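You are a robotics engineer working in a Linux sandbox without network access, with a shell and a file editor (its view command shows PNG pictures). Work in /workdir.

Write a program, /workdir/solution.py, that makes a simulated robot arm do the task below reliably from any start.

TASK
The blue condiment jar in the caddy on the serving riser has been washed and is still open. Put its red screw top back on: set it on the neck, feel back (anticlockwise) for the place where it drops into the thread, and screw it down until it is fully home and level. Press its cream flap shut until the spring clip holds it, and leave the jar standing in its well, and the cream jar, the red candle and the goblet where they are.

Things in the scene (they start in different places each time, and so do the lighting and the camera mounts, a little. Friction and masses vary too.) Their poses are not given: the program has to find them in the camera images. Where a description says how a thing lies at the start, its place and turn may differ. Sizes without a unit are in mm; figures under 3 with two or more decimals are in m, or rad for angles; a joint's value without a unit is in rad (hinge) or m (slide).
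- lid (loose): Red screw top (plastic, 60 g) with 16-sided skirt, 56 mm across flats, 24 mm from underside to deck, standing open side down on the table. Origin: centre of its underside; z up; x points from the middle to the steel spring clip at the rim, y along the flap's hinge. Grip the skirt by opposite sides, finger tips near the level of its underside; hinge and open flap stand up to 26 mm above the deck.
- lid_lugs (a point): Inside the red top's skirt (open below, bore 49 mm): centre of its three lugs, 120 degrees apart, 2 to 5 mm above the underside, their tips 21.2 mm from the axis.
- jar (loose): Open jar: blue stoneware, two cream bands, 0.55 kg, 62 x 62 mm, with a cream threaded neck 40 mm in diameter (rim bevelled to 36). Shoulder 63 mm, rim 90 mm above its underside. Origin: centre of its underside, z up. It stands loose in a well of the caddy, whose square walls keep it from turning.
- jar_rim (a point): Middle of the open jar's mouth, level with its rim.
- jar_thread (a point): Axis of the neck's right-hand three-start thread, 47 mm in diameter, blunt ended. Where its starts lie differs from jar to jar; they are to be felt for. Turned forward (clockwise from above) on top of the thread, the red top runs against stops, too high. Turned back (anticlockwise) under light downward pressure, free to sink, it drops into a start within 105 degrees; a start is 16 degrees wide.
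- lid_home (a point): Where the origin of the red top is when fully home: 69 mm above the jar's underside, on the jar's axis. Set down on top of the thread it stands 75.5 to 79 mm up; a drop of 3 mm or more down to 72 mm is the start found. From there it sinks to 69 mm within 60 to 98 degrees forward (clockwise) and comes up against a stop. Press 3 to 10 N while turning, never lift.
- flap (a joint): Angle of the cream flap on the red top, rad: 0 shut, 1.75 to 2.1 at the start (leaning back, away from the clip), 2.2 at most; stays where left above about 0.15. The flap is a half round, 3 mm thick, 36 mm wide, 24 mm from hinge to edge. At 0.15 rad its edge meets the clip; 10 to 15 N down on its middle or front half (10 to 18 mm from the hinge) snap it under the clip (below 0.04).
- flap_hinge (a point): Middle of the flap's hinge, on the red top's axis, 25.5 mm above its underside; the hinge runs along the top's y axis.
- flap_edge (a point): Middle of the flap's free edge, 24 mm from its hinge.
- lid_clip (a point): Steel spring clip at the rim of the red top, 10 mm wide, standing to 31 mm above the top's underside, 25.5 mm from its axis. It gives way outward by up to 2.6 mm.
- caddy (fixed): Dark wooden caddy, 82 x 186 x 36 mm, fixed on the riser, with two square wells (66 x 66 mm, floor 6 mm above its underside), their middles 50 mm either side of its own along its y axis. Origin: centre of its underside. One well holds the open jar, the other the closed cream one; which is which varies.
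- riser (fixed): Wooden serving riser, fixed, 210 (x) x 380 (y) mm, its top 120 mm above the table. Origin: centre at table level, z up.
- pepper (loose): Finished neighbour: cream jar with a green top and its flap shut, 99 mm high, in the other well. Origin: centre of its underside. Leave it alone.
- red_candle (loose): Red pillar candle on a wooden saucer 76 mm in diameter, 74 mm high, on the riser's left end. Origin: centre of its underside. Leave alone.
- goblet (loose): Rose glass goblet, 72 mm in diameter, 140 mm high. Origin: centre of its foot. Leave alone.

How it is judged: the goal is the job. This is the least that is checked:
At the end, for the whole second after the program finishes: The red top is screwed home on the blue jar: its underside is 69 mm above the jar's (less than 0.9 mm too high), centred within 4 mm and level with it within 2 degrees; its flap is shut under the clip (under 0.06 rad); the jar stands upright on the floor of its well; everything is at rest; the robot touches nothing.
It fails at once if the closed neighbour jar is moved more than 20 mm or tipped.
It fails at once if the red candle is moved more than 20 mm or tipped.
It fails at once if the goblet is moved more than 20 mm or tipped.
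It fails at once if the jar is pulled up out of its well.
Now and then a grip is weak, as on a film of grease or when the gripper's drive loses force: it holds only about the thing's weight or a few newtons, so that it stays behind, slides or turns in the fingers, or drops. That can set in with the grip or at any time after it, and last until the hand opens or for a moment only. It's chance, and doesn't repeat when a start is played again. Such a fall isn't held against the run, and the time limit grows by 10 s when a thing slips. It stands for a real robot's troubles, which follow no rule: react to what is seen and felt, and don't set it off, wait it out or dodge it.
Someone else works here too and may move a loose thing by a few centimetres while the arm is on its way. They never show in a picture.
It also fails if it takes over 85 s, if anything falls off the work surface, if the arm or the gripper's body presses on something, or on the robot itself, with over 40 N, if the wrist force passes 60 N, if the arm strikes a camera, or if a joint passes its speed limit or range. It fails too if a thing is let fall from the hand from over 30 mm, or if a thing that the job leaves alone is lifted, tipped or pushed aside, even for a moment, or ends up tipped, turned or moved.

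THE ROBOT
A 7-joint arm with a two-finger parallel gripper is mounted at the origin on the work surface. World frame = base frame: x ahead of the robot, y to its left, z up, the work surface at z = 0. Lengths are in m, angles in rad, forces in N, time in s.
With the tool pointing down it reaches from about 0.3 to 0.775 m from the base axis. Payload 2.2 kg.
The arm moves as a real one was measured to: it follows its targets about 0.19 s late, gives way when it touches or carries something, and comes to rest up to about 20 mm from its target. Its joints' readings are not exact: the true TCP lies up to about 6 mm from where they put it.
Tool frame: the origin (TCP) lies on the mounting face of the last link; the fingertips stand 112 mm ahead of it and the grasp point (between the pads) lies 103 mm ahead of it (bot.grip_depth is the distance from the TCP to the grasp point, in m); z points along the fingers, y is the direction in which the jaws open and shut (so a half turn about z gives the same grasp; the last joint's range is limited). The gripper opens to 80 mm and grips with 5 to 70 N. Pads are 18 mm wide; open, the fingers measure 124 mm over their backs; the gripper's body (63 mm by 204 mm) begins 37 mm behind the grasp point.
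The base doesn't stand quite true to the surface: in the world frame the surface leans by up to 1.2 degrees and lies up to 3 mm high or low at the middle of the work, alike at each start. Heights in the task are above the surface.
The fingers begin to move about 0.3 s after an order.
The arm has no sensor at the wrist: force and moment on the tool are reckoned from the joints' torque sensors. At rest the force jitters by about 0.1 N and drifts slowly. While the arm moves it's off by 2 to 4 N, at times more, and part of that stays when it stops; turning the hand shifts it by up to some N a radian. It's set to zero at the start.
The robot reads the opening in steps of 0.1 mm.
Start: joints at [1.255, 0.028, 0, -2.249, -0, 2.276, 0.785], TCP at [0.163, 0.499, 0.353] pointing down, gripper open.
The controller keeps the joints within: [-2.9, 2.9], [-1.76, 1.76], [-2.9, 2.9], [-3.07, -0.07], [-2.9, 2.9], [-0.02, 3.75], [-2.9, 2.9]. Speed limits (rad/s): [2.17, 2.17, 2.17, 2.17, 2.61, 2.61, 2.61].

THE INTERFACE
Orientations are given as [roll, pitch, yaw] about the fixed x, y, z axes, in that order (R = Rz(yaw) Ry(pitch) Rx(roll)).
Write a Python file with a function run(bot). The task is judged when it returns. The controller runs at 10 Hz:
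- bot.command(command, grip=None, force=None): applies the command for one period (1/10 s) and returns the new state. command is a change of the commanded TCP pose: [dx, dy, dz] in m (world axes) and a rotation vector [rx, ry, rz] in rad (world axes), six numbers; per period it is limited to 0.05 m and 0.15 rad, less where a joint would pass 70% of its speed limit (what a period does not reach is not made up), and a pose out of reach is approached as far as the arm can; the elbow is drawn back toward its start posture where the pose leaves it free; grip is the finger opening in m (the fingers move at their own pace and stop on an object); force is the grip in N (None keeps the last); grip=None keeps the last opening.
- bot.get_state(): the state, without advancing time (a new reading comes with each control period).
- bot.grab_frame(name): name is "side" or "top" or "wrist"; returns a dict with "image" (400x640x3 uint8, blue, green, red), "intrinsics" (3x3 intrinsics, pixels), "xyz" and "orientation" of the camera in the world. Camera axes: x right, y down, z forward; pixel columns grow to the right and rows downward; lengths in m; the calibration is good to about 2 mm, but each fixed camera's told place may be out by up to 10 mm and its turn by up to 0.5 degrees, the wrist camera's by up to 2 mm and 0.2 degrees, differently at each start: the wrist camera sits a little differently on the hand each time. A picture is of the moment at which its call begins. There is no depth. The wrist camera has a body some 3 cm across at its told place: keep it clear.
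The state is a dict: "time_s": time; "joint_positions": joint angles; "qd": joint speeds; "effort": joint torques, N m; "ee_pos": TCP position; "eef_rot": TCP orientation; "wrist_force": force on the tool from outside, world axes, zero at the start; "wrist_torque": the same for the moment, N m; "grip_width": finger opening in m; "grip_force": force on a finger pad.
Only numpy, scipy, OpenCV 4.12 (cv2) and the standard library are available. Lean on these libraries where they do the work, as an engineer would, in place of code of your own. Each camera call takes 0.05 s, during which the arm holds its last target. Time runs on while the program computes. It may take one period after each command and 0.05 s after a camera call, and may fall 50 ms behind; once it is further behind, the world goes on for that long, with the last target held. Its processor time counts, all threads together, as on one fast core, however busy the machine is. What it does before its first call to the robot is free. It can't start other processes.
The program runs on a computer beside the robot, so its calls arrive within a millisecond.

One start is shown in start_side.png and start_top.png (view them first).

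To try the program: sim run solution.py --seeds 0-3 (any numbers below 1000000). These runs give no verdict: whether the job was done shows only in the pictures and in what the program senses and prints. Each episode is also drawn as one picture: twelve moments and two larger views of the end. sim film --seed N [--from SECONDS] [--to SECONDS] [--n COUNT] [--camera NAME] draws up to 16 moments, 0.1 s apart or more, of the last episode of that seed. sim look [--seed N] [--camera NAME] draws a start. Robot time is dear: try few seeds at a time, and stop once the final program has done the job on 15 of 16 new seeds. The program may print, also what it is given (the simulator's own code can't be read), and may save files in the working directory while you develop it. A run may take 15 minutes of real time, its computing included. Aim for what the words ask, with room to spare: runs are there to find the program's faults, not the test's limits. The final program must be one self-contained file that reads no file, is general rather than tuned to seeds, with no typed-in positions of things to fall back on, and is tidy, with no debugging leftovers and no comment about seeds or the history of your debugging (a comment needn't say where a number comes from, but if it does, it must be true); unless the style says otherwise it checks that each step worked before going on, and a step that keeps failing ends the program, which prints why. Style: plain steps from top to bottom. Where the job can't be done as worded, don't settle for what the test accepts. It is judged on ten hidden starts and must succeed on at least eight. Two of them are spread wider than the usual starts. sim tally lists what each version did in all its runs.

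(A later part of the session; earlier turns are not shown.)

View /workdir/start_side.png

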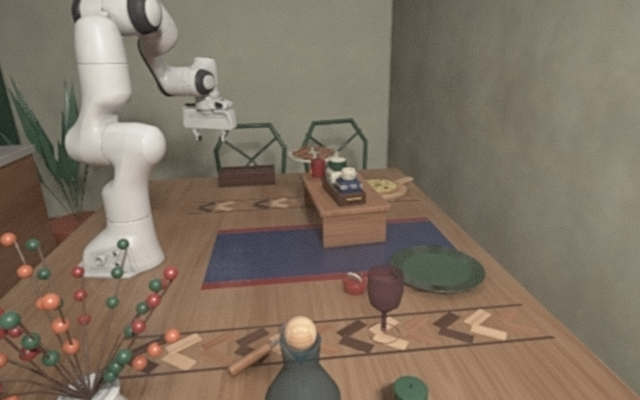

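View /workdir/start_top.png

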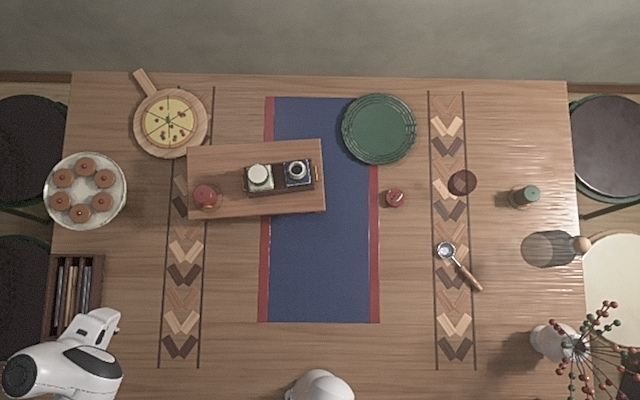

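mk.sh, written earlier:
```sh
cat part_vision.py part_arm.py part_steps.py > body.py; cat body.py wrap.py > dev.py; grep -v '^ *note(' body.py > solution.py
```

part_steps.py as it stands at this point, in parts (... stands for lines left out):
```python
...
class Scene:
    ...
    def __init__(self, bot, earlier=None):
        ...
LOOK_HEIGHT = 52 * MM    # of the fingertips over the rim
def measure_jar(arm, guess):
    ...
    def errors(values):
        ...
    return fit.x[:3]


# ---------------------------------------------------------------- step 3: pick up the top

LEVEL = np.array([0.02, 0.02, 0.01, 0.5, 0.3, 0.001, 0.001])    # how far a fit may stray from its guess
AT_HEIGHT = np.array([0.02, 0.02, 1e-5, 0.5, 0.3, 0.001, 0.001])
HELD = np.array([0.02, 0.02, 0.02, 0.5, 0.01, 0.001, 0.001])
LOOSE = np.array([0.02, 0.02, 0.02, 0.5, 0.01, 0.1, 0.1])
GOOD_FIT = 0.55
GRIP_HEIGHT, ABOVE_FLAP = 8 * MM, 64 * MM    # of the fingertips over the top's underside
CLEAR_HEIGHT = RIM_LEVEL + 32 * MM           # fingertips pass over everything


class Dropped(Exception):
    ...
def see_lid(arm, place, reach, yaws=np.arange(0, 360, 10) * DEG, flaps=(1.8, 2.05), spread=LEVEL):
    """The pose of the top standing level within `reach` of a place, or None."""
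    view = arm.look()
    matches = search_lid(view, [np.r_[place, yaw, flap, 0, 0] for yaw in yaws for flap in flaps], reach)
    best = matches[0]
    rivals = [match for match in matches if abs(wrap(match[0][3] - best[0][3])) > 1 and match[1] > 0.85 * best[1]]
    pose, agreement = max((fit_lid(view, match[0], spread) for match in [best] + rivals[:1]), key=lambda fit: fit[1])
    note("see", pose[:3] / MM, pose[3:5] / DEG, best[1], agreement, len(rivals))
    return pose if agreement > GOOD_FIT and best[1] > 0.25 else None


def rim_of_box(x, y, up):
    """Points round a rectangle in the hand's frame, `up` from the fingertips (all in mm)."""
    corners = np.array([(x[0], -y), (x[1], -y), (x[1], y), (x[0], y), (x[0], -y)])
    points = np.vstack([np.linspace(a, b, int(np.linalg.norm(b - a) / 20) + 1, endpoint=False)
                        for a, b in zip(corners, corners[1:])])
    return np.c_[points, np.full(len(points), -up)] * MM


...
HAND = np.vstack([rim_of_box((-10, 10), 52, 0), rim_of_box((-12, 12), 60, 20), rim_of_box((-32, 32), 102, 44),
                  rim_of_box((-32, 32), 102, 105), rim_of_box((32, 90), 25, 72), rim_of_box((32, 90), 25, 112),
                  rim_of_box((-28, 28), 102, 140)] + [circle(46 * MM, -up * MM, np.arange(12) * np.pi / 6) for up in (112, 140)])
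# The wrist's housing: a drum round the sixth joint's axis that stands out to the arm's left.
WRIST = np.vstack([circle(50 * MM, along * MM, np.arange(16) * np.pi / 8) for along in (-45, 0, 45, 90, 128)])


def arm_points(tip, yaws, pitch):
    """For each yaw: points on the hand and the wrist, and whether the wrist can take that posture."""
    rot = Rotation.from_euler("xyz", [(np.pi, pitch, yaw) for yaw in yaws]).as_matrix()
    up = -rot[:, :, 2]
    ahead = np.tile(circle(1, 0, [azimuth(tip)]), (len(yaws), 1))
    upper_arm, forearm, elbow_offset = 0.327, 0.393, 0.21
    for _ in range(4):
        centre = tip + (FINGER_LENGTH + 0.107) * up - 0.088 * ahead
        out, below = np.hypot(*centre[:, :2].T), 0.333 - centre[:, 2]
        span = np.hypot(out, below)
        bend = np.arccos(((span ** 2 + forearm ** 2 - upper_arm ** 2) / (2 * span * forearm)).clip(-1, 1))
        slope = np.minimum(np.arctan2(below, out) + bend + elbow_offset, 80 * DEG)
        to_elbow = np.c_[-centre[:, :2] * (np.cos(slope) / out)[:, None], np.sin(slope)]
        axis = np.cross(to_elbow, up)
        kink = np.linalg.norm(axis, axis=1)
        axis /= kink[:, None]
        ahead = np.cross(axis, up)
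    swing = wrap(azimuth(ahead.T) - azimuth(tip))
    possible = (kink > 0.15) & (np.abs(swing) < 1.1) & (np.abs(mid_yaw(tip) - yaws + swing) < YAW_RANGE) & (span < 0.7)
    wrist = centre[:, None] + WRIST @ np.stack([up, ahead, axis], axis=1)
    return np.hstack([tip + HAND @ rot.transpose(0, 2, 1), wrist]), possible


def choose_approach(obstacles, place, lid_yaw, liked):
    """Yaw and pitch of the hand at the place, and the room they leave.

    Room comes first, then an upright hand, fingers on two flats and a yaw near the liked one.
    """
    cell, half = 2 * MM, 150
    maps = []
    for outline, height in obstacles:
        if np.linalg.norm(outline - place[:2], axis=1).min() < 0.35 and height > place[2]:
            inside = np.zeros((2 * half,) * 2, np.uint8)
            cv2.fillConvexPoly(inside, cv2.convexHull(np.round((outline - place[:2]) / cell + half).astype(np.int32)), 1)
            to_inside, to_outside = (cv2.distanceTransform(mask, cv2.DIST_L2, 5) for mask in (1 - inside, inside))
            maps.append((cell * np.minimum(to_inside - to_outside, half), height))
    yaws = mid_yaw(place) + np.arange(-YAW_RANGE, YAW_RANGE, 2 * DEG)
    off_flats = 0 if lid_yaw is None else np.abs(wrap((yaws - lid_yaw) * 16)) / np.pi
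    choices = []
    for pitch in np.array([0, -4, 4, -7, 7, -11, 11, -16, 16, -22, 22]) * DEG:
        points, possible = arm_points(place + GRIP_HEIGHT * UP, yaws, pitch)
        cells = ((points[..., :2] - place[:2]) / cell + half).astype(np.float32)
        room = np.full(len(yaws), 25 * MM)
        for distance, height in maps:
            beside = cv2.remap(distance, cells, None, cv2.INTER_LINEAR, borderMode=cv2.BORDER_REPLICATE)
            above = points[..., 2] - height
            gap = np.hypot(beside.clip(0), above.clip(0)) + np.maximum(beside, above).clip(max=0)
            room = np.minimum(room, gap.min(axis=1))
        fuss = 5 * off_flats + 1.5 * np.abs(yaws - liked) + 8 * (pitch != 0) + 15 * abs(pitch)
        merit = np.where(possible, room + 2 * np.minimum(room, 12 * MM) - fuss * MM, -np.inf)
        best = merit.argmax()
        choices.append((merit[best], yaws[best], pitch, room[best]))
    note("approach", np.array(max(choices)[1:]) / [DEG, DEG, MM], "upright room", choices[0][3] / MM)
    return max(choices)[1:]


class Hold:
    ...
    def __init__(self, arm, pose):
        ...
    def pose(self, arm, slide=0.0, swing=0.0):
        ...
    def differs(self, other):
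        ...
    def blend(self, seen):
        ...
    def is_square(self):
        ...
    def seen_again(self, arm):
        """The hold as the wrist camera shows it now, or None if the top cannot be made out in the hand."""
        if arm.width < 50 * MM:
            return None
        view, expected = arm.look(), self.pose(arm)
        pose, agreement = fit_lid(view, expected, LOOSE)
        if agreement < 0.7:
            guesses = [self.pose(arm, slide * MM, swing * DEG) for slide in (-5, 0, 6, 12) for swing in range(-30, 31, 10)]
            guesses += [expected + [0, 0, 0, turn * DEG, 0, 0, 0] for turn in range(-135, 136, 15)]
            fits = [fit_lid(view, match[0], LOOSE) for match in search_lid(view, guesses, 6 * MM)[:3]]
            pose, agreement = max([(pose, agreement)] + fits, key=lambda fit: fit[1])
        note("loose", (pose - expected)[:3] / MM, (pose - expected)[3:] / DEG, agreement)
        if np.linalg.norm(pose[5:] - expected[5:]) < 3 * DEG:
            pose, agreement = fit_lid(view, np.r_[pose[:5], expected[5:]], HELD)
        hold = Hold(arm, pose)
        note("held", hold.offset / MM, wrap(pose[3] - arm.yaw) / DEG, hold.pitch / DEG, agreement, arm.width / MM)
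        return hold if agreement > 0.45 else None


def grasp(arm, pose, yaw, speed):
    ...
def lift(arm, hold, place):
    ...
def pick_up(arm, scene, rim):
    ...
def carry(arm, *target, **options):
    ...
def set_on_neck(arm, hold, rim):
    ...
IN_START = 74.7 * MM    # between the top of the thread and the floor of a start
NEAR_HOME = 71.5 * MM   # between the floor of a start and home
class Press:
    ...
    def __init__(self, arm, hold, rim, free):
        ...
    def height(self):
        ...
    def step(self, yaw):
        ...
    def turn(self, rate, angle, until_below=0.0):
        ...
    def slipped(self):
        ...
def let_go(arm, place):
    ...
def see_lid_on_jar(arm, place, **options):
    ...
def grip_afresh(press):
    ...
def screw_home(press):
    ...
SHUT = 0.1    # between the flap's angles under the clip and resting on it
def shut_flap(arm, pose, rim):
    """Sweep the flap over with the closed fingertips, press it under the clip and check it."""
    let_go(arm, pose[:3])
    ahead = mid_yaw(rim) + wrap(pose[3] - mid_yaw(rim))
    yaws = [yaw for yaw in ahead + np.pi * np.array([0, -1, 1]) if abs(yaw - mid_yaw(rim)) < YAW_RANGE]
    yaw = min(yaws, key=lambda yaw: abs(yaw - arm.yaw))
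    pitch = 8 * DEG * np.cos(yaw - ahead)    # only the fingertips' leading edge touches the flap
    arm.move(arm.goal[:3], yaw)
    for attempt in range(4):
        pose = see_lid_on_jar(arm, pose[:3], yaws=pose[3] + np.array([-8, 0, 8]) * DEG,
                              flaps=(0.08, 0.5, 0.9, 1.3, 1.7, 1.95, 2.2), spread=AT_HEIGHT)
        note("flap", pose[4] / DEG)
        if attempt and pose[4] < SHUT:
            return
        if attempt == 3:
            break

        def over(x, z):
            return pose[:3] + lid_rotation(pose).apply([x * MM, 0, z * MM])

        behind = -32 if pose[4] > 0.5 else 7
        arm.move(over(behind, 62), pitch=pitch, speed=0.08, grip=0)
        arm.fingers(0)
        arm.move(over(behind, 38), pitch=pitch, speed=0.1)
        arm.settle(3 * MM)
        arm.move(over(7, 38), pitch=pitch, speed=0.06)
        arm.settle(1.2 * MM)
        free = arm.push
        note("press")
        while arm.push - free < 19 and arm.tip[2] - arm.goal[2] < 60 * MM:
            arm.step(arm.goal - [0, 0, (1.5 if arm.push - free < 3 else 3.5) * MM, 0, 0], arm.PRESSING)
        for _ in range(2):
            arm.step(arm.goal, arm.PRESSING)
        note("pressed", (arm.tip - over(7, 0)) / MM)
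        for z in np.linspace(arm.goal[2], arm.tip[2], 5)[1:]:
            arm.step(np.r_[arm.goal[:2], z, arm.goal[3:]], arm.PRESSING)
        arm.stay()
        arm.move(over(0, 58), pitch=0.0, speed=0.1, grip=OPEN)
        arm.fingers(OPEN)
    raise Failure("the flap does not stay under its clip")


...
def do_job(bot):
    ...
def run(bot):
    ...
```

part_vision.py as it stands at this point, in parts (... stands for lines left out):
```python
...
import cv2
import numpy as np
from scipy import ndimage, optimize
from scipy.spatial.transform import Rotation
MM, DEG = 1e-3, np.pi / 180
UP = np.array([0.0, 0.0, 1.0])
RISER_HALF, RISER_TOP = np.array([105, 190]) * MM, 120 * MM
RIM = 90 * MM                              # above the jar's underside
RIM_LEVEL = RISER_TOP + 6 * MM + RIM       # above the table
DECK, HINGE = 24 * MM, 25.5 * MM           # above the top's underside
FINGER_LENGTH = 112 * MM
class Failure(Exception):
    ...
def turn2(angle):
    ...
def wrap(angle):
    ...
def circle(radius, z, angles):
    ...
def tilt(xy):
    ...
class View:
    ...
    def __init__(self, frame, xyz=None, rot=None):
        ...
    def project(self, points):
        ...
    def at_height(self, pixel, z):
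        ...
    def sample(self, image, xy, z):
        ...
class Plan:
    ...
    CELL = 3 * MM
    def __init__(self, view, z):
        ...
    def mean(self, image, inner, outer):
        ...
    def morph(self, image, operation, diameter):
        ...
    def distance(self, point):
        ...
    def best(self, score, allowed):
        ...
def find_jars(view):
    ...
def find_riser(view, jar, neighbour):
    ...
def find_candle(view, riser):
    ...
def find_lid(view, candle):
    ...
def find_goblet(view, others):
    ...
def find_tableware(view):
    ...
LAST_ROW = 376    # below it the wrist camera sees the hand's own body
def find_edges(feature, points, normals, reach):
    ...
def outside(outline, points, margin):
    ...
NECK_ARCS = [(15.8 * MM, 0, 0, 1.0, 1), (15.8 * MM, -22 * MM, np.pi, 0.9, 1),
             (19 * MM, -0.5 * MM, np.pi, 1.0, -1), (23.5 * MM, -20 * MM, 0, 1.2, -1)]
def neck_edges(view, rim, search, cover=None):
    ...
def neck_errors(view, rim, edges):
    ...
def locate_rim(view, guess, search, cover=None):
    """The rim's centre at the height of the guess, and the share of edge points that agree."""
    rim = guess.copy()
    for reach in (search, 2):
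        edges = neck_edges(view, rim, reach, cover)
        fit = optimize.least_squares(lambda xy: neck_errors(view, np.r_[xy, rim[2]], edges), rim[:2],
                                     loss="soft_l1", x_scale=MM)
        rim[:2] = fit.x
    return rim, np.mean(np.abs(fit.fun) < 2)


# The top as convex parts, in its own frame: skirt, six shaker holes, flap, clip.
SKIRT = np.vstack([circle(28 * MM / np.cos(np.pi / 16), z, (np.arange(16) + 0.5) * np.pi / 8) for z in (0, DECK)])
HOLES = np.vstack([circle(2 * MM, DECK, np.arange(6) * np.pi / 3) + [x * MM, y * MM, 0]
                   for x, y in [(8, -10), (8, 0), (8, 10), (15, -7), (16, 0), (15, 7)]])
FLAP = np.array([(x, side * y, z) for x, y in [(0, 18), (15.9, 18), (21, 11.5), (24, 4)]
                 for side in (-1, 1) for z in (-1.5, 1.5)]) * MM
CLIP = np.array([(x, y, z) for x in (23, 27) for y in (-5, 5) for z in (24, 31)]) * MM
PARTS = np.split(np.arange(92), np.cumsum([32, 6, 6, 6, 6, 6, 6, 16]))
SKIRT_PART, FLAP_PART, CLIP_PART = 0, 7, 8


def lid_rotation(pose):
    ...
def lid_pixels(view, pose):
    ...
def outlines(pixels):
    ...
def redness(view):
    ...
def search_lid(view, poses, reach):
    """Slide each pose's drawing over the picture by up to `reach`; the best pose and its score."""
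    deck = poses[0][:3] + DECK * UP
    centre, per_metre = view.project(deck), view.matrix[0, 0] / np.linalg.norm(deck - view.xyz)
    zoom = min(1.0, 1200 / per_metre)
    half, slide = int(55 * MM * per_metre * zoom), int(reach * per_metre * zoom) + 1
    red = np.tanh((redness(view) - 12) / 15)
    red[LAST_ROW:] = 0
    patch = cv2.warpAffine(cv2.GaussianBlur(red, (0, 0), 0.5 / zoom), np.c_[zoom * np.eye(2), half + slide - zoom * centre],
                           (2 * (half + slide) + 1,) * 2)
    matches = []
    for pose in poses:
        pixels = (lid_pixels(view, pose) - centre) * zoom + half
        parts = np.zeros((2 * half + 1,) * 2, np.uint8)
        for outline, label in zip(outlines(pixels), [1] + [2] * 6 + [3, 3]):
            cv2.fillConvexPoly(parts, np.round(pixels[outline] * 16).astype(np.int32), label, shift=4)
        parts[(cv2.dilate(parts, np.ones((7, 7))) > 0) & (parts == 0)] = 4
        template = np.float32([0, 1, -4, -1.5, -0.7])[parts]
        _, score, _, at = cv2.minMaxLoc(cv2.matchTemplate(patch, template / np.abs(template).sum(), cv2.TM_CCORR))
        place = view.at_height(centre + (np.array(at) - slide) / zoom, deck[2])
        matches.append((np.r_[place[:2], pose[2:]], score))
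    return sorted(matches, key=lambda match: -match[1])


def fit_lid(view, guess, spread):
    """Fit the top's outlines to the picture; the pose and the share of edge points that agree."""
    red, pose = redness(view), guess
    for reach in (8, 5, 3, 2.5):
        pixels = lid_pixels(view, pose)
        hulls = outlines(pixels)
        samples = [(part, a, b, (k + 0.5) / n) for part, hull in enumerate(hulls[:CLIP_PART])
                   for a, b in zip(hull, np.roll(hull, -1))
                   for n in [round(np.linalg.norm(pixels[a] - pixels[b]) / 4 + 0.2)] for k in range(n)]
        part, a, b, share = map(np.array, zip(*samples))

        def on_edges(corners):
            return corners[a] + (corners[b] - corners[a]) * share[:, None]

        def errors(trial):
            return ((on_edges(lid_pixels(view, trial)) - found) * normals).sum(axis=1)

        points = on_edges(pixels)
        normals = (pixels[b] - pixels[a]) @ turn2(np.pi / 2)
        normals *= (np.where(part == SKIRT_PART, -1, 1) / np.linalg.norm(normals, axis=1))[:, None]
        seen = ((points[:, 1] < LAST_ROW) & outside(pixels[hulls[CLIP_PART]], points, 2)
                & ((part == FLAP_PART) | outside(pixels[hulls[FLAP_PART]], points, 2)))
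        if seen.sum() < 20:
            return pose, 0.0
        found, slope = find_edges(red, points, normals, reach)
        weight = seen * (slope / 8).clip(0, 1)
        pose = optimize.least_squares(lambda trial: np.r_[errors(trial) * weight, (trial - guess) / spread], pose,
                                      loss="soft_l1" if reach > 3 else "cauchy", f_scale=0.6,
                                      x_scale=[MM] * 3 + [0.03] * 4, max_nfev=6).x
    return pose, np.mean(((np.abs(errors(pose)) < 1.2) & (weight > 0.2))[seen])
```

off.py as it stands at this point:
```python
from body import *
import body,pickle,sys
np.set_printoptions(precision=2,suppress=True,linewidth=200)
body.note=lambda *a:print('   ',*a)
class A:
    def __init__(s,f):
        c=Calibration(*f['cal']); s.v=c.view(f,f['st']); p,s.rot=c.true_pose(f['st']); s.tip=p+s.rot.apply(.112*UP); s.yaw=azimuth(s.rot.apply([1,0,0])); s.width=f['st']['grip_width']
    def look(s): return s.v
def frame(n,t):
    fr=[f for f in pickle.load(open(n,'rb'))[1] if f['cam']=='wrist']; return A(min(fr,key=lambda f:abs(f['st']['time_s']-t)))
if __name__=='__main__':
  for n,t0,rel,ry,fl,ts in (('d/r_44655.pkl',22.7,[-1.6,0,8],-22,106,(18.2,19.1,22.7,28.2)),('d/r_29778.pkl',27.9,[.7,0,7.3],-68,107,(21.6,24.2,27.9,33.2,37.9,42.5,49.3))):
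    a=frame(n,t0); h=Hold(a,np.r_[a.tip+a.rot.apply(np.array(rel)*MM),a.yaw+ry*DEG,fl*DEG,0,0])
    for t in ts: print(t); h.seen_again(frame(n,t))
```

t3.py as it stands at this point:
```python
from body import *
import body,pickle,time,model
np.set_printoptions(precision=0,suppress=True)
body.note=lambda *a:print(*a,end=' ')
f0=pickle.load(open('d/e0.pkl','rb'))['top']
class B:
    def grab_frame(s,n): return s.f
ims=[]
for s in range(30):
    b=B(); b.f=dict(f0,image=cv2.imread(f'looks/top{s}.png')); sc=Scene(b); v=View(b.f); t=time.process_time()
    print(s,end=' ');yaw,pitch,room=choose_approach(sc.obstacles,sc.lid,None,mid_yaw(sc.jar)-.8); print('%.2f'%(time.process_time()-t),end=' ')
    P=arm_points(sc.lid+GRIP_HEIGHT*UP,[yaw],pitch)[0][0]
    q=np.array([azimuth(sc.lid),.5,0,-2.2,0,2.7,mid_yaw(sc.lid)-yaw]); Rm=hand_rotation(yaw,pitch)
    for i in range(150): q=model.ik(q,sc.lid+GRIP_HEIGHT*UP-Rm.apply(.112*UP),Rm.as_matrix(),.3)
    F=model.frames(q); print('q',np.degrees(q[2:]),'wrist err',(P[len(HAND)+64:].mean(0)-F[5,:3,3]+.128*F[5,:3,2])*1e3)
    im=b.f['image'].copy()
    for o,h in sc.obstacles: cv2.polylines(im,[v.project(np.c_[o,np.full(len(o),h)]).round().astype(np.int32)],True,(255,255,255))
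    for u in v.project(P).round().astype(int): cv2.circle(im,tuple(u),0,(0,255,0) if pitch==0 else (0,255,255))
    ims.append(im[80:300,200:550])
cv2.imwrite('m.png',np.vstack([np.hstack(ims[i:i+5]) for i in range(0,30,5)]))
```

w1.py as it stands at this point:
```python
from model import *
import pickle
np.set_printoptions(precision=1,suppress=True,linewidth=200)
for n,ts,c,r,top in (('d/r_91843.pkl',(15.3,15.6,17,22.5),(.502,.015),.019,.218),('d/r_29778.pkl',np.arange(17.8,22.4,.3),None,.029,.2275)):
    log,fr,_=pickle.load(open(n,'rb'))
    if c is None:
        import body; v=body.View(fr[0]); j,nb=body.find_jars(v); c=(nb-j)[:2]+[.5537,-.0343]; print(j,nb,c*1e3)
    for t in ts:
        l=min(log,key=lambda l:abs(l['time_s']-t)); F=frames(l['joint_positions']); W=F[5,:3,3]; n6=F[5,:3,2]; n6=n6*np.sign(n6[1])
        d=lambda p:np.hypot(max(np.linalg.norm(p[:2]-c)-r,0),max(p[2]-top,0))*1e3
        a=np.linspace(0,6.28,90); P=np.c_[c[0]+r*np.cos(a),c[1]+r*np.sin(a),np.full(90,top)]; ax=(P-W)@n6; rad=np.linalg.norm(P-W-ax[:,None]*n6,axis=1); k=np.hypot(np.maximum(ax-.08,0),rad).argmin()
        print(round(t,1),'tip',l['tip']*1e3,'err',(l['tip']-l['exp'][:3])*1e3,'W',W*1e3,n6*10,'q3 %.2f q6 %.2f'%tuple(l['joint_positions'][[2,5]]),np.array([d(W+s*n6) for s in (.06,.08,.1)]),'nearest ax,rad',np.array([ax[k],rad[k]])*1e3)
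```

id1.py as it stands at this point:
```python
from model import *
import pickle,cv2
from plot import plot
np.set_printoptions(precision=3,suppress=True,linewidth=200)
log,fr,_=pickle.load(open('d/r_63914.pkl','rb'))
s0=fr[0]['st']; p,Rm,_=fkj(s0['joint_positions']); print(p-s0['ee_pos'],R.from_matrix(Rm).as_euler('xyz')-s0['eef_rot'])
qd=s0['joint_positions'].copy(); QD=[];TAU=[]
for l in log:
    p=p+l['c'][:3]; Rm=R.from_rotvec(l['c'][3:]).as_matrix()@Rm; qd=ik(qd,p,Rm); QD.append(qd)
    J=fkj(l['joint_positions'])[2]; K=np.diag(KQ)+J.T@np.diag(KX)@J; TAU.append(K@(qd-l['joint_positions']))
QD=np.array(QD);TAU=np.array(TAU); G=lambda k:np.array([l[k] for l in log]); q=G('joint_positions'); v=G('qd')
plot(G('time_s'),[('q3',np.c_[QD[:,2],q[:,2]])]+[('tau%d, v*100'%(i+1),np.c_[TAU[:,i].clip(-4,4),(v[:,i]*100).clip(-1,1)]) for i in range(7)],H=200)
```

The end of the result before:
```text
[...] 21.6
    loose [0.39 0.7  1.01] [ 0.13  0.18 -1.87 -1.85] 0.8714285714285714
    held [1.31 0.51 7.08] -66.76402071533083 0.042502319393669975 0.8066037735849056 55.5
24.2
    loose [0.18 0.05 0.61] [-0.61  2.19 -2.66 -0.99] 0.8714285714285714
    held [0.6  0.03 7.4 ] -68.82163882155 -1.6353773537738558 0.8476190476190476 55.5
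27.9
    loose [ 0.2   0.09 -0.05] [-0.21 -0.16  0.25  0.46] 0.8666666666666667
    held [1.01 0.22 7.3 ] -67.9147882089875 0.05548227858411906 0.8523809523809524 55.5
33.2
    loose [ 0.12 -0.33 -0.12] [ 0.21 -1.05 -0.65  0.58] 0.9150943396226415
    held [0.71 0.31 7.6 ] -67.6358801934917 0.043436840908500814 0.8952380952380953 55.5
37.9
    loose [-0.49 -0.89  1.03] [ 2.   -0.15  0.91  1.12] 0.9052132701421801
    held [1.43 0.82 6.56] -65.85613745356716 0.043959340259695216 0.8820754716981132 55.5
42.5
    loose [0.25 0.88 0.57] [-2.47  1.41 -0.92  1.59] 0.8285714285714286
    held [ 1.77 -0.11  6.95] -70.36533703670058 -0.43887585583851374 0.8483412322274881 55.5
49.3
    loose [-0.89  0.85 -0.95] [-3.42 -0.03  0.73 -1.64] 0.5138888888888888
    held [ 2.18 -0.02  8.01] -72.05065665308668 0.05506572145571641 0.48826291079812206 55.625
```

```bash
cd /workdir; python3 - <<'E'
def sub(s,a,b):
    assert s.count(a)==1,(s.count(a),a); return s.replace(a,b)
s=open('part_steps.py').read()
a=s.index('def arm_points'); b=s.index('def choose_approach')
s=s[:a]+'''def arm_points(tip, yaws, pitch):
    """For each yaw: points on the hand and the wrist, and whether the wrist can take that posture.

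    A lean is first taken up by the elbow and then passed to the wrist, which swings round: both are drawn.
    """
    rot = Rotation.from_euler("xyz", [(np.pi, pitch, yaw) for yaw in yaws]).as_matrix()
    up = -rot[:, :, 2]
    upper_arm, forearm, elbow_offset, shoulder_height = 0.327, 0.393, 0.21, 0.333
    to_elbow, wrists = circle(-1, 0, [azimuth(tip)]), []
    for _ in range(7):
        axis = np.cross(to_elbow, up)
        kink = np.linalg.norm(axis, axis=1)
        axis /= kink[:, None]
        ahead = np.cross(axis, up)
        centre = tip + (FINGER_LENGTH + 0.107) * up - 0.088 * ahead
        wrists.append(centre[:, None] + WRIST @ np.stack([up, ahead, axis], axis=1))
        out, below = np.hypot(*centre[:, :2].T), shoulder_height - centre[:, 2]
        span = np.hypot(out, below)
        bend = np.arccos(((span ** 2 + forearm ** 2 - upper_arm ** 2) / (2 * span * forearm)).clip(-1, 1))
        slope = np.minimum(np.arctan2(below, out) + bend + elbow_offset, 85 * DEG)
        to_elbow = np.c_[-centre[:, :2] * (np.cos(slope) / out)[:, None], np.sin(slope)]
    swing = wrap(azimuth(ahead.T) - azimuth(tip))
    possible = (kink > 0.27) & (np.abs(swing) < 0.9) & (np.abs(mid_yaw(tip) - yaws + swing) < YAW_RANGE) & (span < 0.7)
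    return np.hstack([tip + HAND @ rot.transpose(0, 2, 1), wrists[0], wrists[-1]]), possible | (pitch == 0)


'''+s[b:]
s=sub(s,"""yaws=pose[3] + np.array([-8, 0, 8]) * DEG,
                              flaps=(0.08, 0.5, 0.9, 1.3, 1.7, 1.95, 2.2), spread=AT_HEIGHT)""","""yaws=pose[3] + np.arange(-30, 31, 10) * DEG,
                              flaps=(0.08, 0.5, 0.9, 1.3, 1.7, 1.95, 2.2), spread=AT_HEIGHT)""")
s=sub(s,"return hold if agreement > 0.45 else None","return hold if agreement > GOOD_FIT else None")
s=s.replace("0.5, 0.01, 0.","0.5, 0.03, 0.").replace("0.03, 0.001, 0.001]","0.03, 0.0005, 0.0005]")
open('part_steps.py','w').write(s)
s=open('part_vision.py').read()
a=s.index("        pose = optimize.least_squares(lambda trial: np.r_[errors"); b=s.index("    return pose, np.mean(((np.abs(errors")
s=s[:a]+'''        soft = reach / 6    # pixels; larger errors count less and less
        pose = optimize.least_squares(lambda trial: np.r_[soft * np.arcsinh(errors(trial) / soft) * weight, (trial - guess) / spread],
                                      pose, x_scale=[MM] * 3 + [0.03] * 4, max_nfev=6).x
'''+s[b:]
open('part_vision.py','w').write(s)
E
sh mk.sh; sed -i 's/P\[len(HAND)+64:\]/P[-16:]/' t3.py; python3 t3.py | grep -v ' 0\. *2[0-9]\.\]' | cut -c1-130; python3 off.py | grep held; python3 - <<'E'
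from off import *
a=frame('d/r_29778.pkl',49.3); T=[]
for ry in (-70,-90,-100):
    p,q=fit_lid(a.v,np.r_[a.tip+a.rot.apply(np.array([.7,0,7.3])*MM),a.yaw+ry*DEG,107*DEG,0,0],HELD); print((p[3]-a.yaw)/DEG,q,search_lid(a.v,[p],.004)[0][1])
    im=cv2.resize(a.v.image[200:400,220:460],None,fx=3,fy=3,interpolation=2); px=lid_pixels(a.v,p)
    for o in outlines(px): cv2.polylines(im,[((px[o]-[220,200]+.33)*3).astype(np.int32)],True,(0,255,0))
    T.append(im)
T.append(cv2.cvtColor(cv2.resize((redness(a.v)[200:400,220:460]*1.5+100).clip(0,255).astype(np.uint8),None,fx=3,fy=3),8))
cv2.imwrite('m.png',np.vstack([np.hstack(T[:2]),np.hstack(T[2:])]))
E
```

View /workdir/m.png

```text
2 approach [-100.   22.   25.] upright room -17.60096289217472 0.23 q [   0. -131.   36.  145.   77.] wrist err [-0.  0.  0.]
4 approach [-104.   11.   25.] upright room 4.550000187009573 0.20 q [   0. -144.   41.  163.   93.] wrist err [-0.  0.  0.]
18 approach [-57.  16.  25.] upright room -13.00000000000001 0.22 q [  0. -99.  10. 129.  68.] wrist err [-0. -0.  0.]
20 approach [104.  -4.  -4.] upright room -9.193976625564371 0.21 q [   0. -104.    5.  144.  -91.] wrist err [-0. -0.  0.]
23 approach [ 62. -22.  25.] upright room -9.193976625564343 0.22 q [   0. -104.   38.  142.  -73.] wrist err [-0.  0. -0.]
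25 approach [ 84. -11.  -2.] upright room -15.000000596046448 0.22 q [  0. -95.  15. 137. -80.] wrist err [-0.  0.  0.]
27 approach [-95.  22.  25.] upright room -19.35485005378723 0.22 q [   0. -110.   34.  139.   94.] wrist err [-0.  0.  0.]
29 approach [ 39. -16.  25.] upright room 0.4999999073334038 0.31 q [   0. -122.   44.  160.  -55.] wrist err [-0.  0. -0.]
    held [-1.14  0.14  6.95] -21.948731257608443 -0.1645908592517734 0.8186046511627907 55.5
    held [-1.38  0.09  6.88] -22.752475601322054 -0.16436983573561753 0.8651162790697674 55.75
    held [-1.35  0.1   7.58] -22.562197827148925 -0.16643014865656366 0.8657407407407407 55.75
    held [-3.8   0.45  5.8 ] -22.70470800930623 -0.1646842146488637 0.7821782178217822 55.75
    held [1.68 0.73 6.73] -67.65585471016868 0.0543410518114805 0.7772511848341233 55.5
    held [0.43 0.41 8.94] -69.16367003906993 0.05550406529547998 0.8056872037914692 55.5
    held [0.99 0.22 7.34] -67.93610729738992 0.05696082315774652 0.8476190476190476 55.5
    held [0.68 0.3  7.64] -67.5613464725737 0.05419350098370289 0.9 55.5
    held [1.4  0.84 6.62] -65.8293647465867 0.05422182751722992 0.8726415094339622 55.5
    held [2.12 0.34 6.83] -70.14018226374898 0.05394002001658169 0.7405660377358491 55.5
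    held [1.94 0.7  7.4 ] -85.89928382948797 6.248151186795616 0.6062176165803109 55.625
-71.59299719004548 0.45539906103286387 0.3368423283100128
-93.44976170735652 0.892018779342723 0.5697838664054871
-93.89115327317602 0.8779342723004695 0.5682057738304138
```

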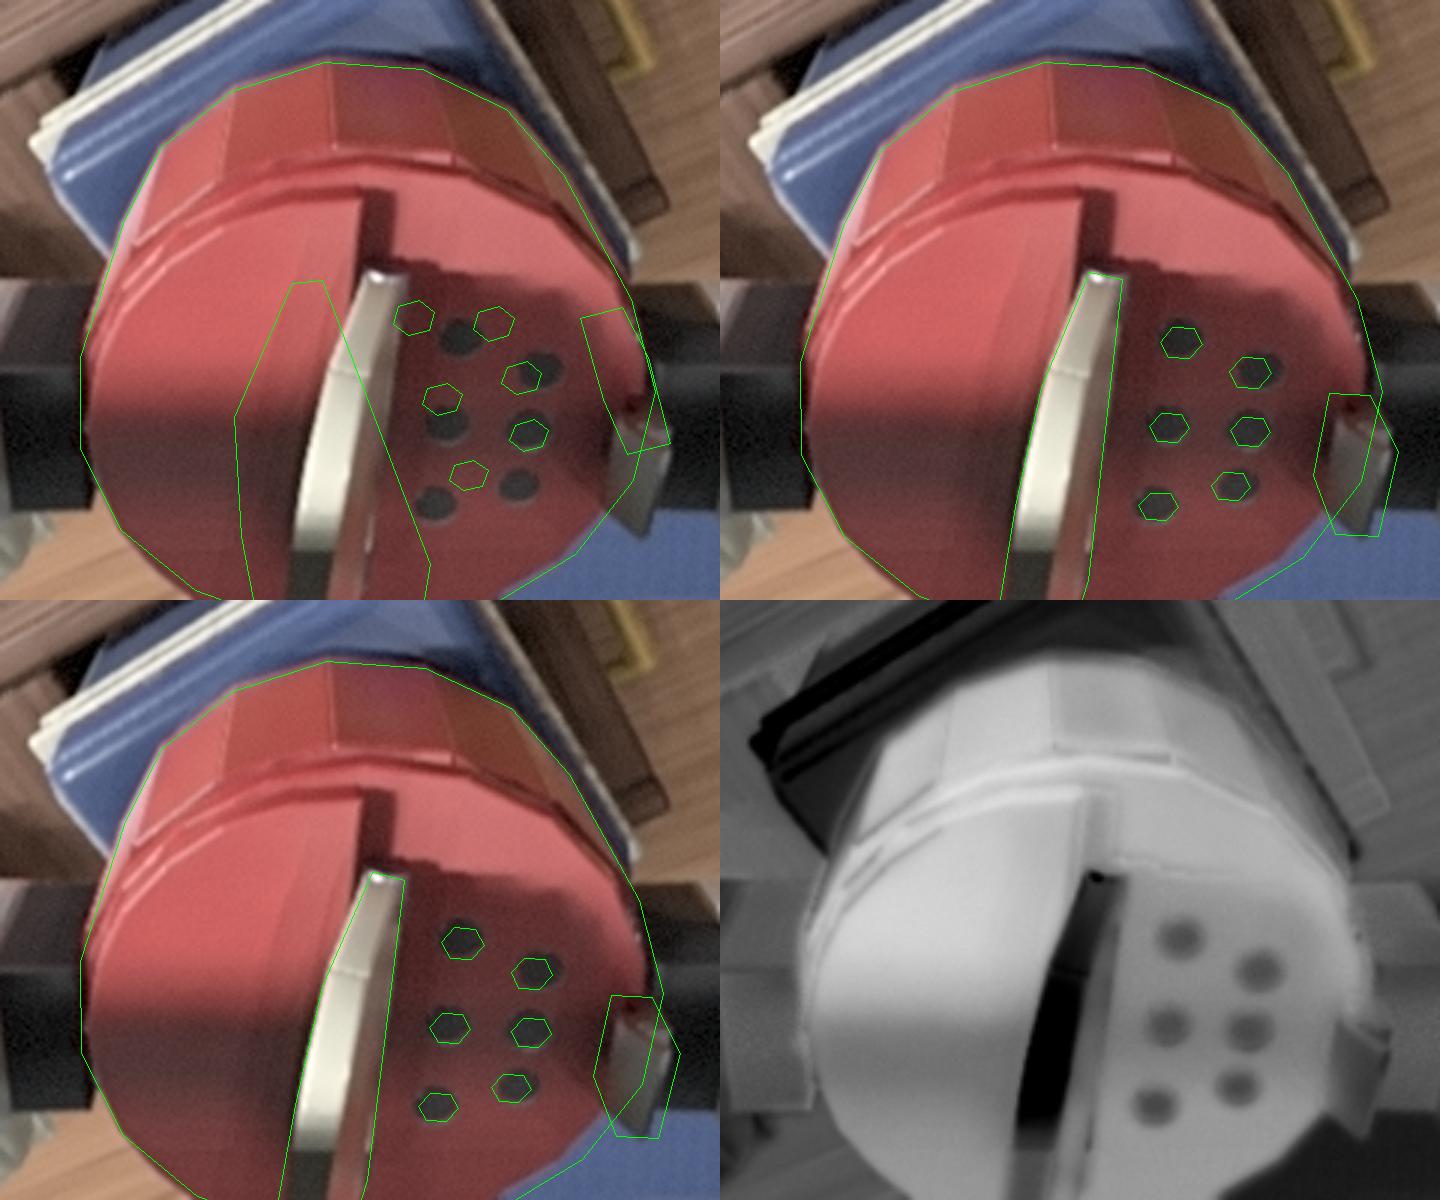

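```bash
cd /workdir; python3 - <<'E'
def sub(s,a,b):
    assert s.count(a)==1,(s.count(a),a); return s.replace(a,b)
s=open('part_vision.py').read()
s=sub(s,"""        place = view.at_height(centre + (np.array(at) - slide) / zoom, deck[2])
        matches.append((np.r_[place[:2], pose[2:]], score))""","""        shift = view.at_height(centre + (np.array(at) - slide) / zoom, deck[2]) - deck
        matches.append((np.r_[pose[:3] + shift, pose[3:]], score))""")
s=sub(s,"(15, -7), (16, 0), (15, 7)","(16, -7), (16, 0), (16, 7)")
open('part_vision.py','w').write(s)
s=open('part_steps.py').read()
s=sub(s,"range(-135, 136, 15)","range(-120, 121, 8)")
open('part_steps.py','w').write(s)
E
sh mk.sh; cat > cal.py <<'E'
from off import *
import inspect
body.note=lambda *a:0
src=inspect.getsource(fit_lid).replace("    return pose, np.mean","    CORR.append((view,pose,a,b,share,found,normals,weight,part))\n    return pose, np.mean"); body.CORR=[]; exec(src,body.__dict__)
S=[('d/r_44655.pkl',(14.1,17.4,22.7,30.1,31.9,34.4,39,41.6)),('d/r_29778.pkl',(17.5,20.8,27.9,37.9,49.3,53.8,55.6,61.4,66,67.7,73.5)),('d/r_91843.pkl',(14.5,17.9)),('d/r_63914.pkl',(21.6,24.4,31.1,41.8,50.5))]
C=[]
for n,ts in S:
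    for t in ts:
        a=frame(n,t); z=a.tip[2]-(.008 if a.width<.06 else 0); best=None
        for dz in ((.007,) if a.width<.06 else (.007,.035,.064)):
            g=np.r_[a.tip[:2],a.tip[2]-dz]
            m=search_lid(a.v,[np.r_[g,y,f,0,0] for y in np.arange(0,360,8)*DEG for f in (1.85,2.05)],.012)
            for k in m[:2]:
                p,q=body.fit_lid(a.v,k[0],LEVEL)
                if best is None or q>best[0]: best=(q,body.CORR[-1])
        print(n,t,round(best[0],2),best[1][1][:3]*1e3,best[1][1][3:5]/DEG)
        if best[0]>.75: C.append(best[1])
def setm(m):
    body.SKIRT=np.vstack([circle(r*MM/np.cos(np.pi/16),z,(np.arange(16)+.5)*np.pi/8) for r,z in ((m[0],0),(m[1],DECK))])
    body.HOLES=np.vstack([circle(m[2]*MM,DECK+m[13]*MM,np.arange(6)*np.pi/3)+[x*MM,y*MM,0] for x,y in [(m[3],-m[4]),(m[3],0),(m[3],m[4]),(m[5],-m[6]),(m[7],0),(m[5],m[6])]])
    body.FLAP=np.array([(x,s*y,z) for x,y in [(m[8],m[9]),(m[10],m[9]),(m[11],11.5),(m[12],4)] for s in (-1,1) for z in (-m[14],m[14])])*MM
m0=np.array([28,28,2,8,10,16,7,16,0,18,15.9,21,24,0,1.5]);N=len(m0)
def res(x):
    setm(x[:N]);o=[(x[:1]-28)*100,(x[:N]-m0)*.5]
    for k,(v,p,a,b,sh,f,n,w,part) in enumerate(C):
        P=body.lid_pixels(v,p+np.r_[x[N+5*k:N+5*k+5]*[MM,MM,MM,DEG,DEG],0,0]); o.append(((P[a]+(P[b]-P[a])*sh[:,None]-f)*n).sum(1)*w)
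    return np.concatenate(o)
r=optimize.least_squares(res,np.r_[m0,np.zeros(5*len(C))],loss='cauchy',f_scale=.7,max_nfev=25); print(r.x[:N]); print(r.x[N:].reshape(-1,5)[:,2])
E
python3 cal.py
```

```text
d/r_44655.pkl 14.1 0.93 [ 456.33 -164.27    3.04] [351.18 105.82]
d/r_44655.pkl 17.4 0.32 [ 457.02 -170.78  -25.86] [218.63  99.06]
d/r_44655.pkl 22.7 0.86 [531.58 150.16 262.84] [219.2   97.59]
d/r_44655.pkl 30.1 0.95 [532.17 148.91 207.97] [ 37.84 106.6 ]
d/r_44655.pkl 31.9 0.96 [532.38 148.93 207.8 ] [218.76  84.36]
d/r_44655.pkl 34.4 0.87 [531.98 150.39 202.14] [245.65  97.18]
d/r_44655.pkl 39 0.85 [531.25 150.03 198.33] [140.13  85.94]
d/r_44655.pkl 41.6 0.97 [532.83 149.01 201.8 ] [319.94 104.72]
d/r_29778.pkl 17.5 0.93 [ 553.58 -313.05    0.24] [ 53.48 107.51]
d/r_29778.pkl 20.8 0.8 [ 553.9  -314.14    0.09] [ 51.14 110.04]
d/r_29778.pkl 27.9 0.88 [554.34 -35.   262.61] [334.54 105.49]
d/r_29778.pkl 37.9 0.88 [553.68 -35.8  199.58] [235.88 107.83]
d/r_29778.pkl 49.3 0.87 [552.89 -33.22 200.33] [ 56.72 108.27]
d/r_29778.pkl 53.8 0.91 [553.64 -34.05 200.39] [ 57.88 106.22]
d/r_29778.pkl 55.6 0.88 [553.63 -34.68 200.02] [58.54 79.85]
d/r_29778.pkl 61.4 0.76 [555.13 -32.73 199.31] [  9.3  108.14]
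d/r_29778.pkl 66 0.85 [554.13 -33.53 201.08] [189.6  106.59]
d/r_29778.pkl 67.7 0.64 [554.48 -33.92 200.04] [212.93  94.78]
d/r_29778.pkl 73.5 0.83 [554.54 -32.93 200.51] [327.35 108.32]
d/r_91843.pkl 14.5 0.99 [ 526.83 -111.75    2.56] [214.07 117.43]
d/r_91843.pkl 17.9 0.96 [ 526.68 -111.73    1.79] [214.16 117.47]
d/r_63914.pkl 21.6 0.91 [ 437.03 -244.29    0.18] [128.3  118.73]
d/r_63914.pkl 24.4 0.87 [ 436.53 -245.35   -0.06] [307.58 102.61]
d/r_63914.pkl 31.1 0.82 [484.38 261.49 264.66] [252.21 115.22]
d/r_63914.pkl 41.8 0.82 [485.12 260.97 203.82] [ 13.84 105.34]
d/r_63914.pkl 50.5 0.93 [483.86 262.44 200.74] [ 80.28 125.04]
[28.   28.04  2.04  7.98 10.05 15.99  7.06 16.01 -0.03 18.13 15.84 21.78 24.32  0.22  1.7 ]
[-0.35 -0.03 -0.24  0.04  0.23  0.14 -0.37 -0.15  0.08 -0.13 -0.1  -0.29 -0.39 -0.14  0.34 -0.4   0.03 -0.35 -0.35 -0.23  0.08  0.24  0.14 -0.53]
```

```bash
cd /workdir; python3 - <<'E'
def sub(s,a,b):
    assert s.count(a)==1,(s.count(a),a); return s.replace(a,b)
s=open('part_vision.py').read()
s=sub(s,"(21, 11.5), (24, 4)","(21.6, 11.5), (24.1, 4)")
open('part_vision.py','w').write(s)
s=open('part_steps.py').read()
a=s.index("    best = matches[0]\n"); b=s.index("def rim_of_box")
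s=s[:a]+'''    best = matches[0]
    rivals = [match for match in matches if abs(wrap(match[0][3] - best[0][3])) > 1 and match[1] > 0.9 * best[1]]
    fits = [(*fit_lid(view, guess, spread), score) for guess, score in [best] + rivals[:1]]
    pose, agreement, score = max(fits, key=lambda fit: fit[1] + 2 * fit[2])
    note("see", pose[:3] / MM, pose[3:5] / DEG, score, agreement, len(rivals))
    return pose if agreement > GOOD_FIT and score > 0.3 else None


'''+s[b:]
open('part_steps.py','w').write(s)
E
sh mk.sh; sim run dev.py --seeds 27,25,14 | grep -v -E ' (loose|rim) '
```

```text
seed 27: ran (53.39 s, 0.69 s of it while the program computed)
  peaks (forces smoothed over 0.04 s; joint_speed as a share of its limit): {'wrist_N': 21.17, 'joint_speed': 0.45}; upsets: ['lid was moved 32 mm at 11.2 s']
  printed:
     10.2 calib [501.88  15.35 217.92] [ 0.57 -1.91  0.47  0.13] [-1.48 -1.88] 0.96
     10.2 approach [-87.54  16.    25.  ] upright room -23.58
     12.0 see [ 525.2  -111.55    1.92] [213.43 116.71] 0.61 0.76 0
     12.0 shift [-1.12  3.35  1.92] error [-31.07  17.21]
     12.0 approach [-98.5   22.    24.85] upright room -17.7
     16.0 see [ 525.75 -112.72    1.92] [213.69 116.73] 0.77 0.97 8
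     17.6 grasp [ 526.04 -113.62    2.45] 212.92 0.9 1.1
     18.4 held [ 4.28 -0.06  6.46] -48.2 22.18 0.87 55.62
     20.2 held [4.71 0.08 6.09] -47.29 22.18 0.87 55.62
     23.1 held [ 3.96 -0.35  7.05] -48.41 22.18 0.83 55.62
     23.1 rim2 [-0.75 -1.34  0.  ] 0.97
     25.0 lower
     26.7 held [ 4.   -0.34  6.78] -48.49 22.18 0.88 55.62
     26.7 touch 78.54 1.16 False
    Gripping the top afresh on the jar.
     31.8 see [501.33  15.21 204.19] [222.74 115.73] 0.7 0.95 0
     33.9 grasp [501.84  15.68 205.38] 224.02 0.85 1.39
     34.7 held [ 1.11 -0.42  5.95] -179.48 -0.05 0.88 55.62
     35.1 held [ 1.04 -0.35  6.05] -179.82 -0.05 0.88 55.62
     35.1 back 78.13
     37.3 held [ 1.31 -0.12  6.72] -175.95 -0.06 0.69 55.62
     37.3 dropped sunk 72.96 91.87 False
     42.2 held [ 0.85 -0.3   5.92] -179.05 -0.05 0.88 55.62
     42.2 forward stop 70.22 -14.51 False
     44.0 see [502.12  15.13 198.14] [175.12 115.2 ] 0.71 0.96 0
     44.0 flap 115.2
     48.0 press
     50.0 pressed [-0.79  0.22 29.59]
     52.0 see [503.66  15.45 198.14] [175.88   4.01] 0.88 0.97 0
     52.0 flap 4.01
    Done: the top is screwed home and its flap is shut.
    weak []
    log d/r_91843.pkl
seed 25: stopped at 85.00 s: out of time (85.0 s, 0.33 s of it while the program computed)
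  peaks (forces smoothed over 0.04 s; joint_speed as a share of its limit): {'wrist_N': 25.19, 'joint_speed': 0.51}
  printed:
     10.4 calib [553.58 -34.23 218.44] [ 0.04 -1.75  0.52  0.42] [-0.73  0.79] 0.94
     10.4 approach [ 78.93 -16.    -1.39] upright room -13.0
     13.9 see [ 552.11 -311.52    2.44] [ 52.4  108.46] 0.54 0.79 0
     13.9 shift [14.58 -1.23  2.44] error [ -1.74 -10.01]
     13.9 approach [ 78.06 -11.     3.23] upright room -13.0
     17.4 see [ 551.68 -313.37    0.83] [ 53.38 107.7 ] 0.68 0.99 0
     20.0 grasp [ 551.31 -314.56    0.14] 52.66 0.93 1.38
     20.7 held [-1.76 -0.14  7.09] -24.49 -11.01 0.84 55.5
     22.6 held [-1.82 -0.13  7.27] -23.16 -11.01 0.85 55.75
    The grip on the top is failing; taking it again.
     27.3 see [ 549.78 -312.77    0.62] [ 54.75 107.61] 0.66 0.97 0
     30.0 grasp [ 549.58 -313.38    0.64] 53.94 0.91 0.72
     30.7 held [-1.06 -0.15  6.68] -23.47 -10.93 0.83 55.62
     32.5 held [-1.15 -0.13  6.75] -23.17 -10.93 0.86 55.62
     35.8 held [-1.38 -0.03  7.03] -23.03 -10.93 0.88 55.62
     35.8 rim2 [-0.52 -0.07  0.  ] 1.0
     38.9 lower
     40.7 held [-1.41 -0.    7.08] -22.99 -10.94 0.89 55.62
     40.7 touch 77.93 1.75 False
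    Gripping the top afresh on the jar.
     44.1 see [555.24 -33.81 207.27] [243.04  74.76] 0.75 0.93 3
     45.8 grasp [555.   -34.62 206.15] 240.43 0.83 1.88
     46.5 held [-0.35  0.64  8.01] -159.81 -3.61 0.84 55.5
     47.0 held [-0.37  0.64  8.05] -159.61 -3.61 0.86 55.5
     47.0 back 78.89
     48.8 held [-0.22  0.45  7.91] -156.71 -3.61 0.88 55.5
     48.8 dropped sunk 73.18 79.69 False
     53.5 held [-0.35  0.64  8.19] -156.92 -3.61 0.89 55.5
     53.5 forward stop 70.62 -25.05 False
     56.1 see [554.23 -33.96 199.06] [183.36  72.08] 0.75 0.91 0
     56.1 flap 72.08
     61.7 press
     63.9 pressed [ 8.46 -0.27 31.99]
     67.4 see [555.79 -32.7  199.06] [187.98  50.92] 0.78 0.91 0
     67.4 flap 50.92
     72.9 press
     75.1 pressed [ 6.05 -0.3  32.65]
     78.6 see [555.99 -33.56 199.06] [187.14  50.58] 0.79 0.88 0
     78.6 flap 50.58
     84.2 press
    weak [(20.9, 24), (21.0, 24), (21.1, 24), (21.2, 24), (21.3, 24), (21.4, 24), (21.5, 24), (21.6, 24), (21.7, 24), (21.8, 24), (21.9, 24), (22.0, 24), (22.1, 24), (22.2, 24), (22.3, 24), (22.4, 24), (22.5, 24), (22.6, 24), (22.7, 24), (22.8, 24), (22.9, 24), (23.0, 24), (23.1, 24), (23.2, 24), (23.3, 24), (23.4, 24), (23.5, 24), (23.6, 24), (23.7, 24), (23.8, 24), (23.9, 24), (24.0, 24), (24.1, 24), (24.2, 24), (24.3, 24), (24.4, 24), (24.5, 24), (24.6, 24), (24.7, 24), (24.8, 24)]
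    log d/r_29778.pkl
seed 14: ran (46.51 s, 0.41 s of it while the program computed)
  peaks (forces smoothed over 0.04 s; joint_speed as a share of its limit): {'wrist_N': 19.94, 'joint_speed': 0.45}
  printed:
     10.6 calib [718.71  -9.27 217.73] [ 0.15 -1.56  0.72  0.25] [-0.71 -0.99] 0.96
     10.6 approach [-21.76   0.    25.  ] upright room 25.0
     12.9 see [ 495.69 -306.65    1.73] [ 21.92 123.89] 0.56 0.75 0
     12.9 shift [  8.71 -12.27   1.73] error [-4.14 -3.33]
     12.9 approach [-20.25   0.    24.91] upright room 24.91
     15.3 see [ 495.25 -306.86    1.43] [ 22.33 122.17] 0.68 0.97 0
     17.0 grasp [ 494.22 -307.77    1.22] 24.51 0.89 1.67
     17.8 held [-1.41  0.21  6.99] 42.78 -0.1 0.88 55.5
     19.5 held [-1.6   0.23  7.14] 43.28 -0.1 0.9 55.5
     23.6 held [-1.03  0.08  6.15] 43.29 -0.1 0.83 55.5
     23.6 rim2 [0.89 0.19 0.  ] 0.98
     25.3 lower
     27.4 held [-1.28  0.11  6.51] 43.35 -0.1 0.87 55.5
     27.4 touch 73.49 -1.47 False
     27.4 back 73.49
     27.8 held [-1.28  0.12  6.46] 43.29 -0.1 0.87 55.5
     27.8 dropped sunk 73.43 43.95 False
     32.1 held [-2.13  0.31  7.54] 43.88 -0.1 0.93 55.5
     32.1 forward stop 70.71 -51.56 False
     35.2 see [720.69  -9.59 198.45] [ -0.1  121.45] 0.73 0.93 0
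     35.2 flap 121.45
     40.9 press
     43.2 pressed [ 0.85  0.03 26.64]
     45.2 see [718.46  -9.44 198.45] [0.28 3.15] 0.78 0.8 0
     45.2 flap 3.15
    Done: the top is screwed home and its flap is shut.
    weak []
    log d/r_71034.pkl
seed 14 drawn, picture: /workdir/pics/film_9_14.png
seed 25 drawn, picture: /workdir/pics/film_9_25.png
seed 27 drawn, picture: /workdir/pics/film_9_27.png
3 run
```

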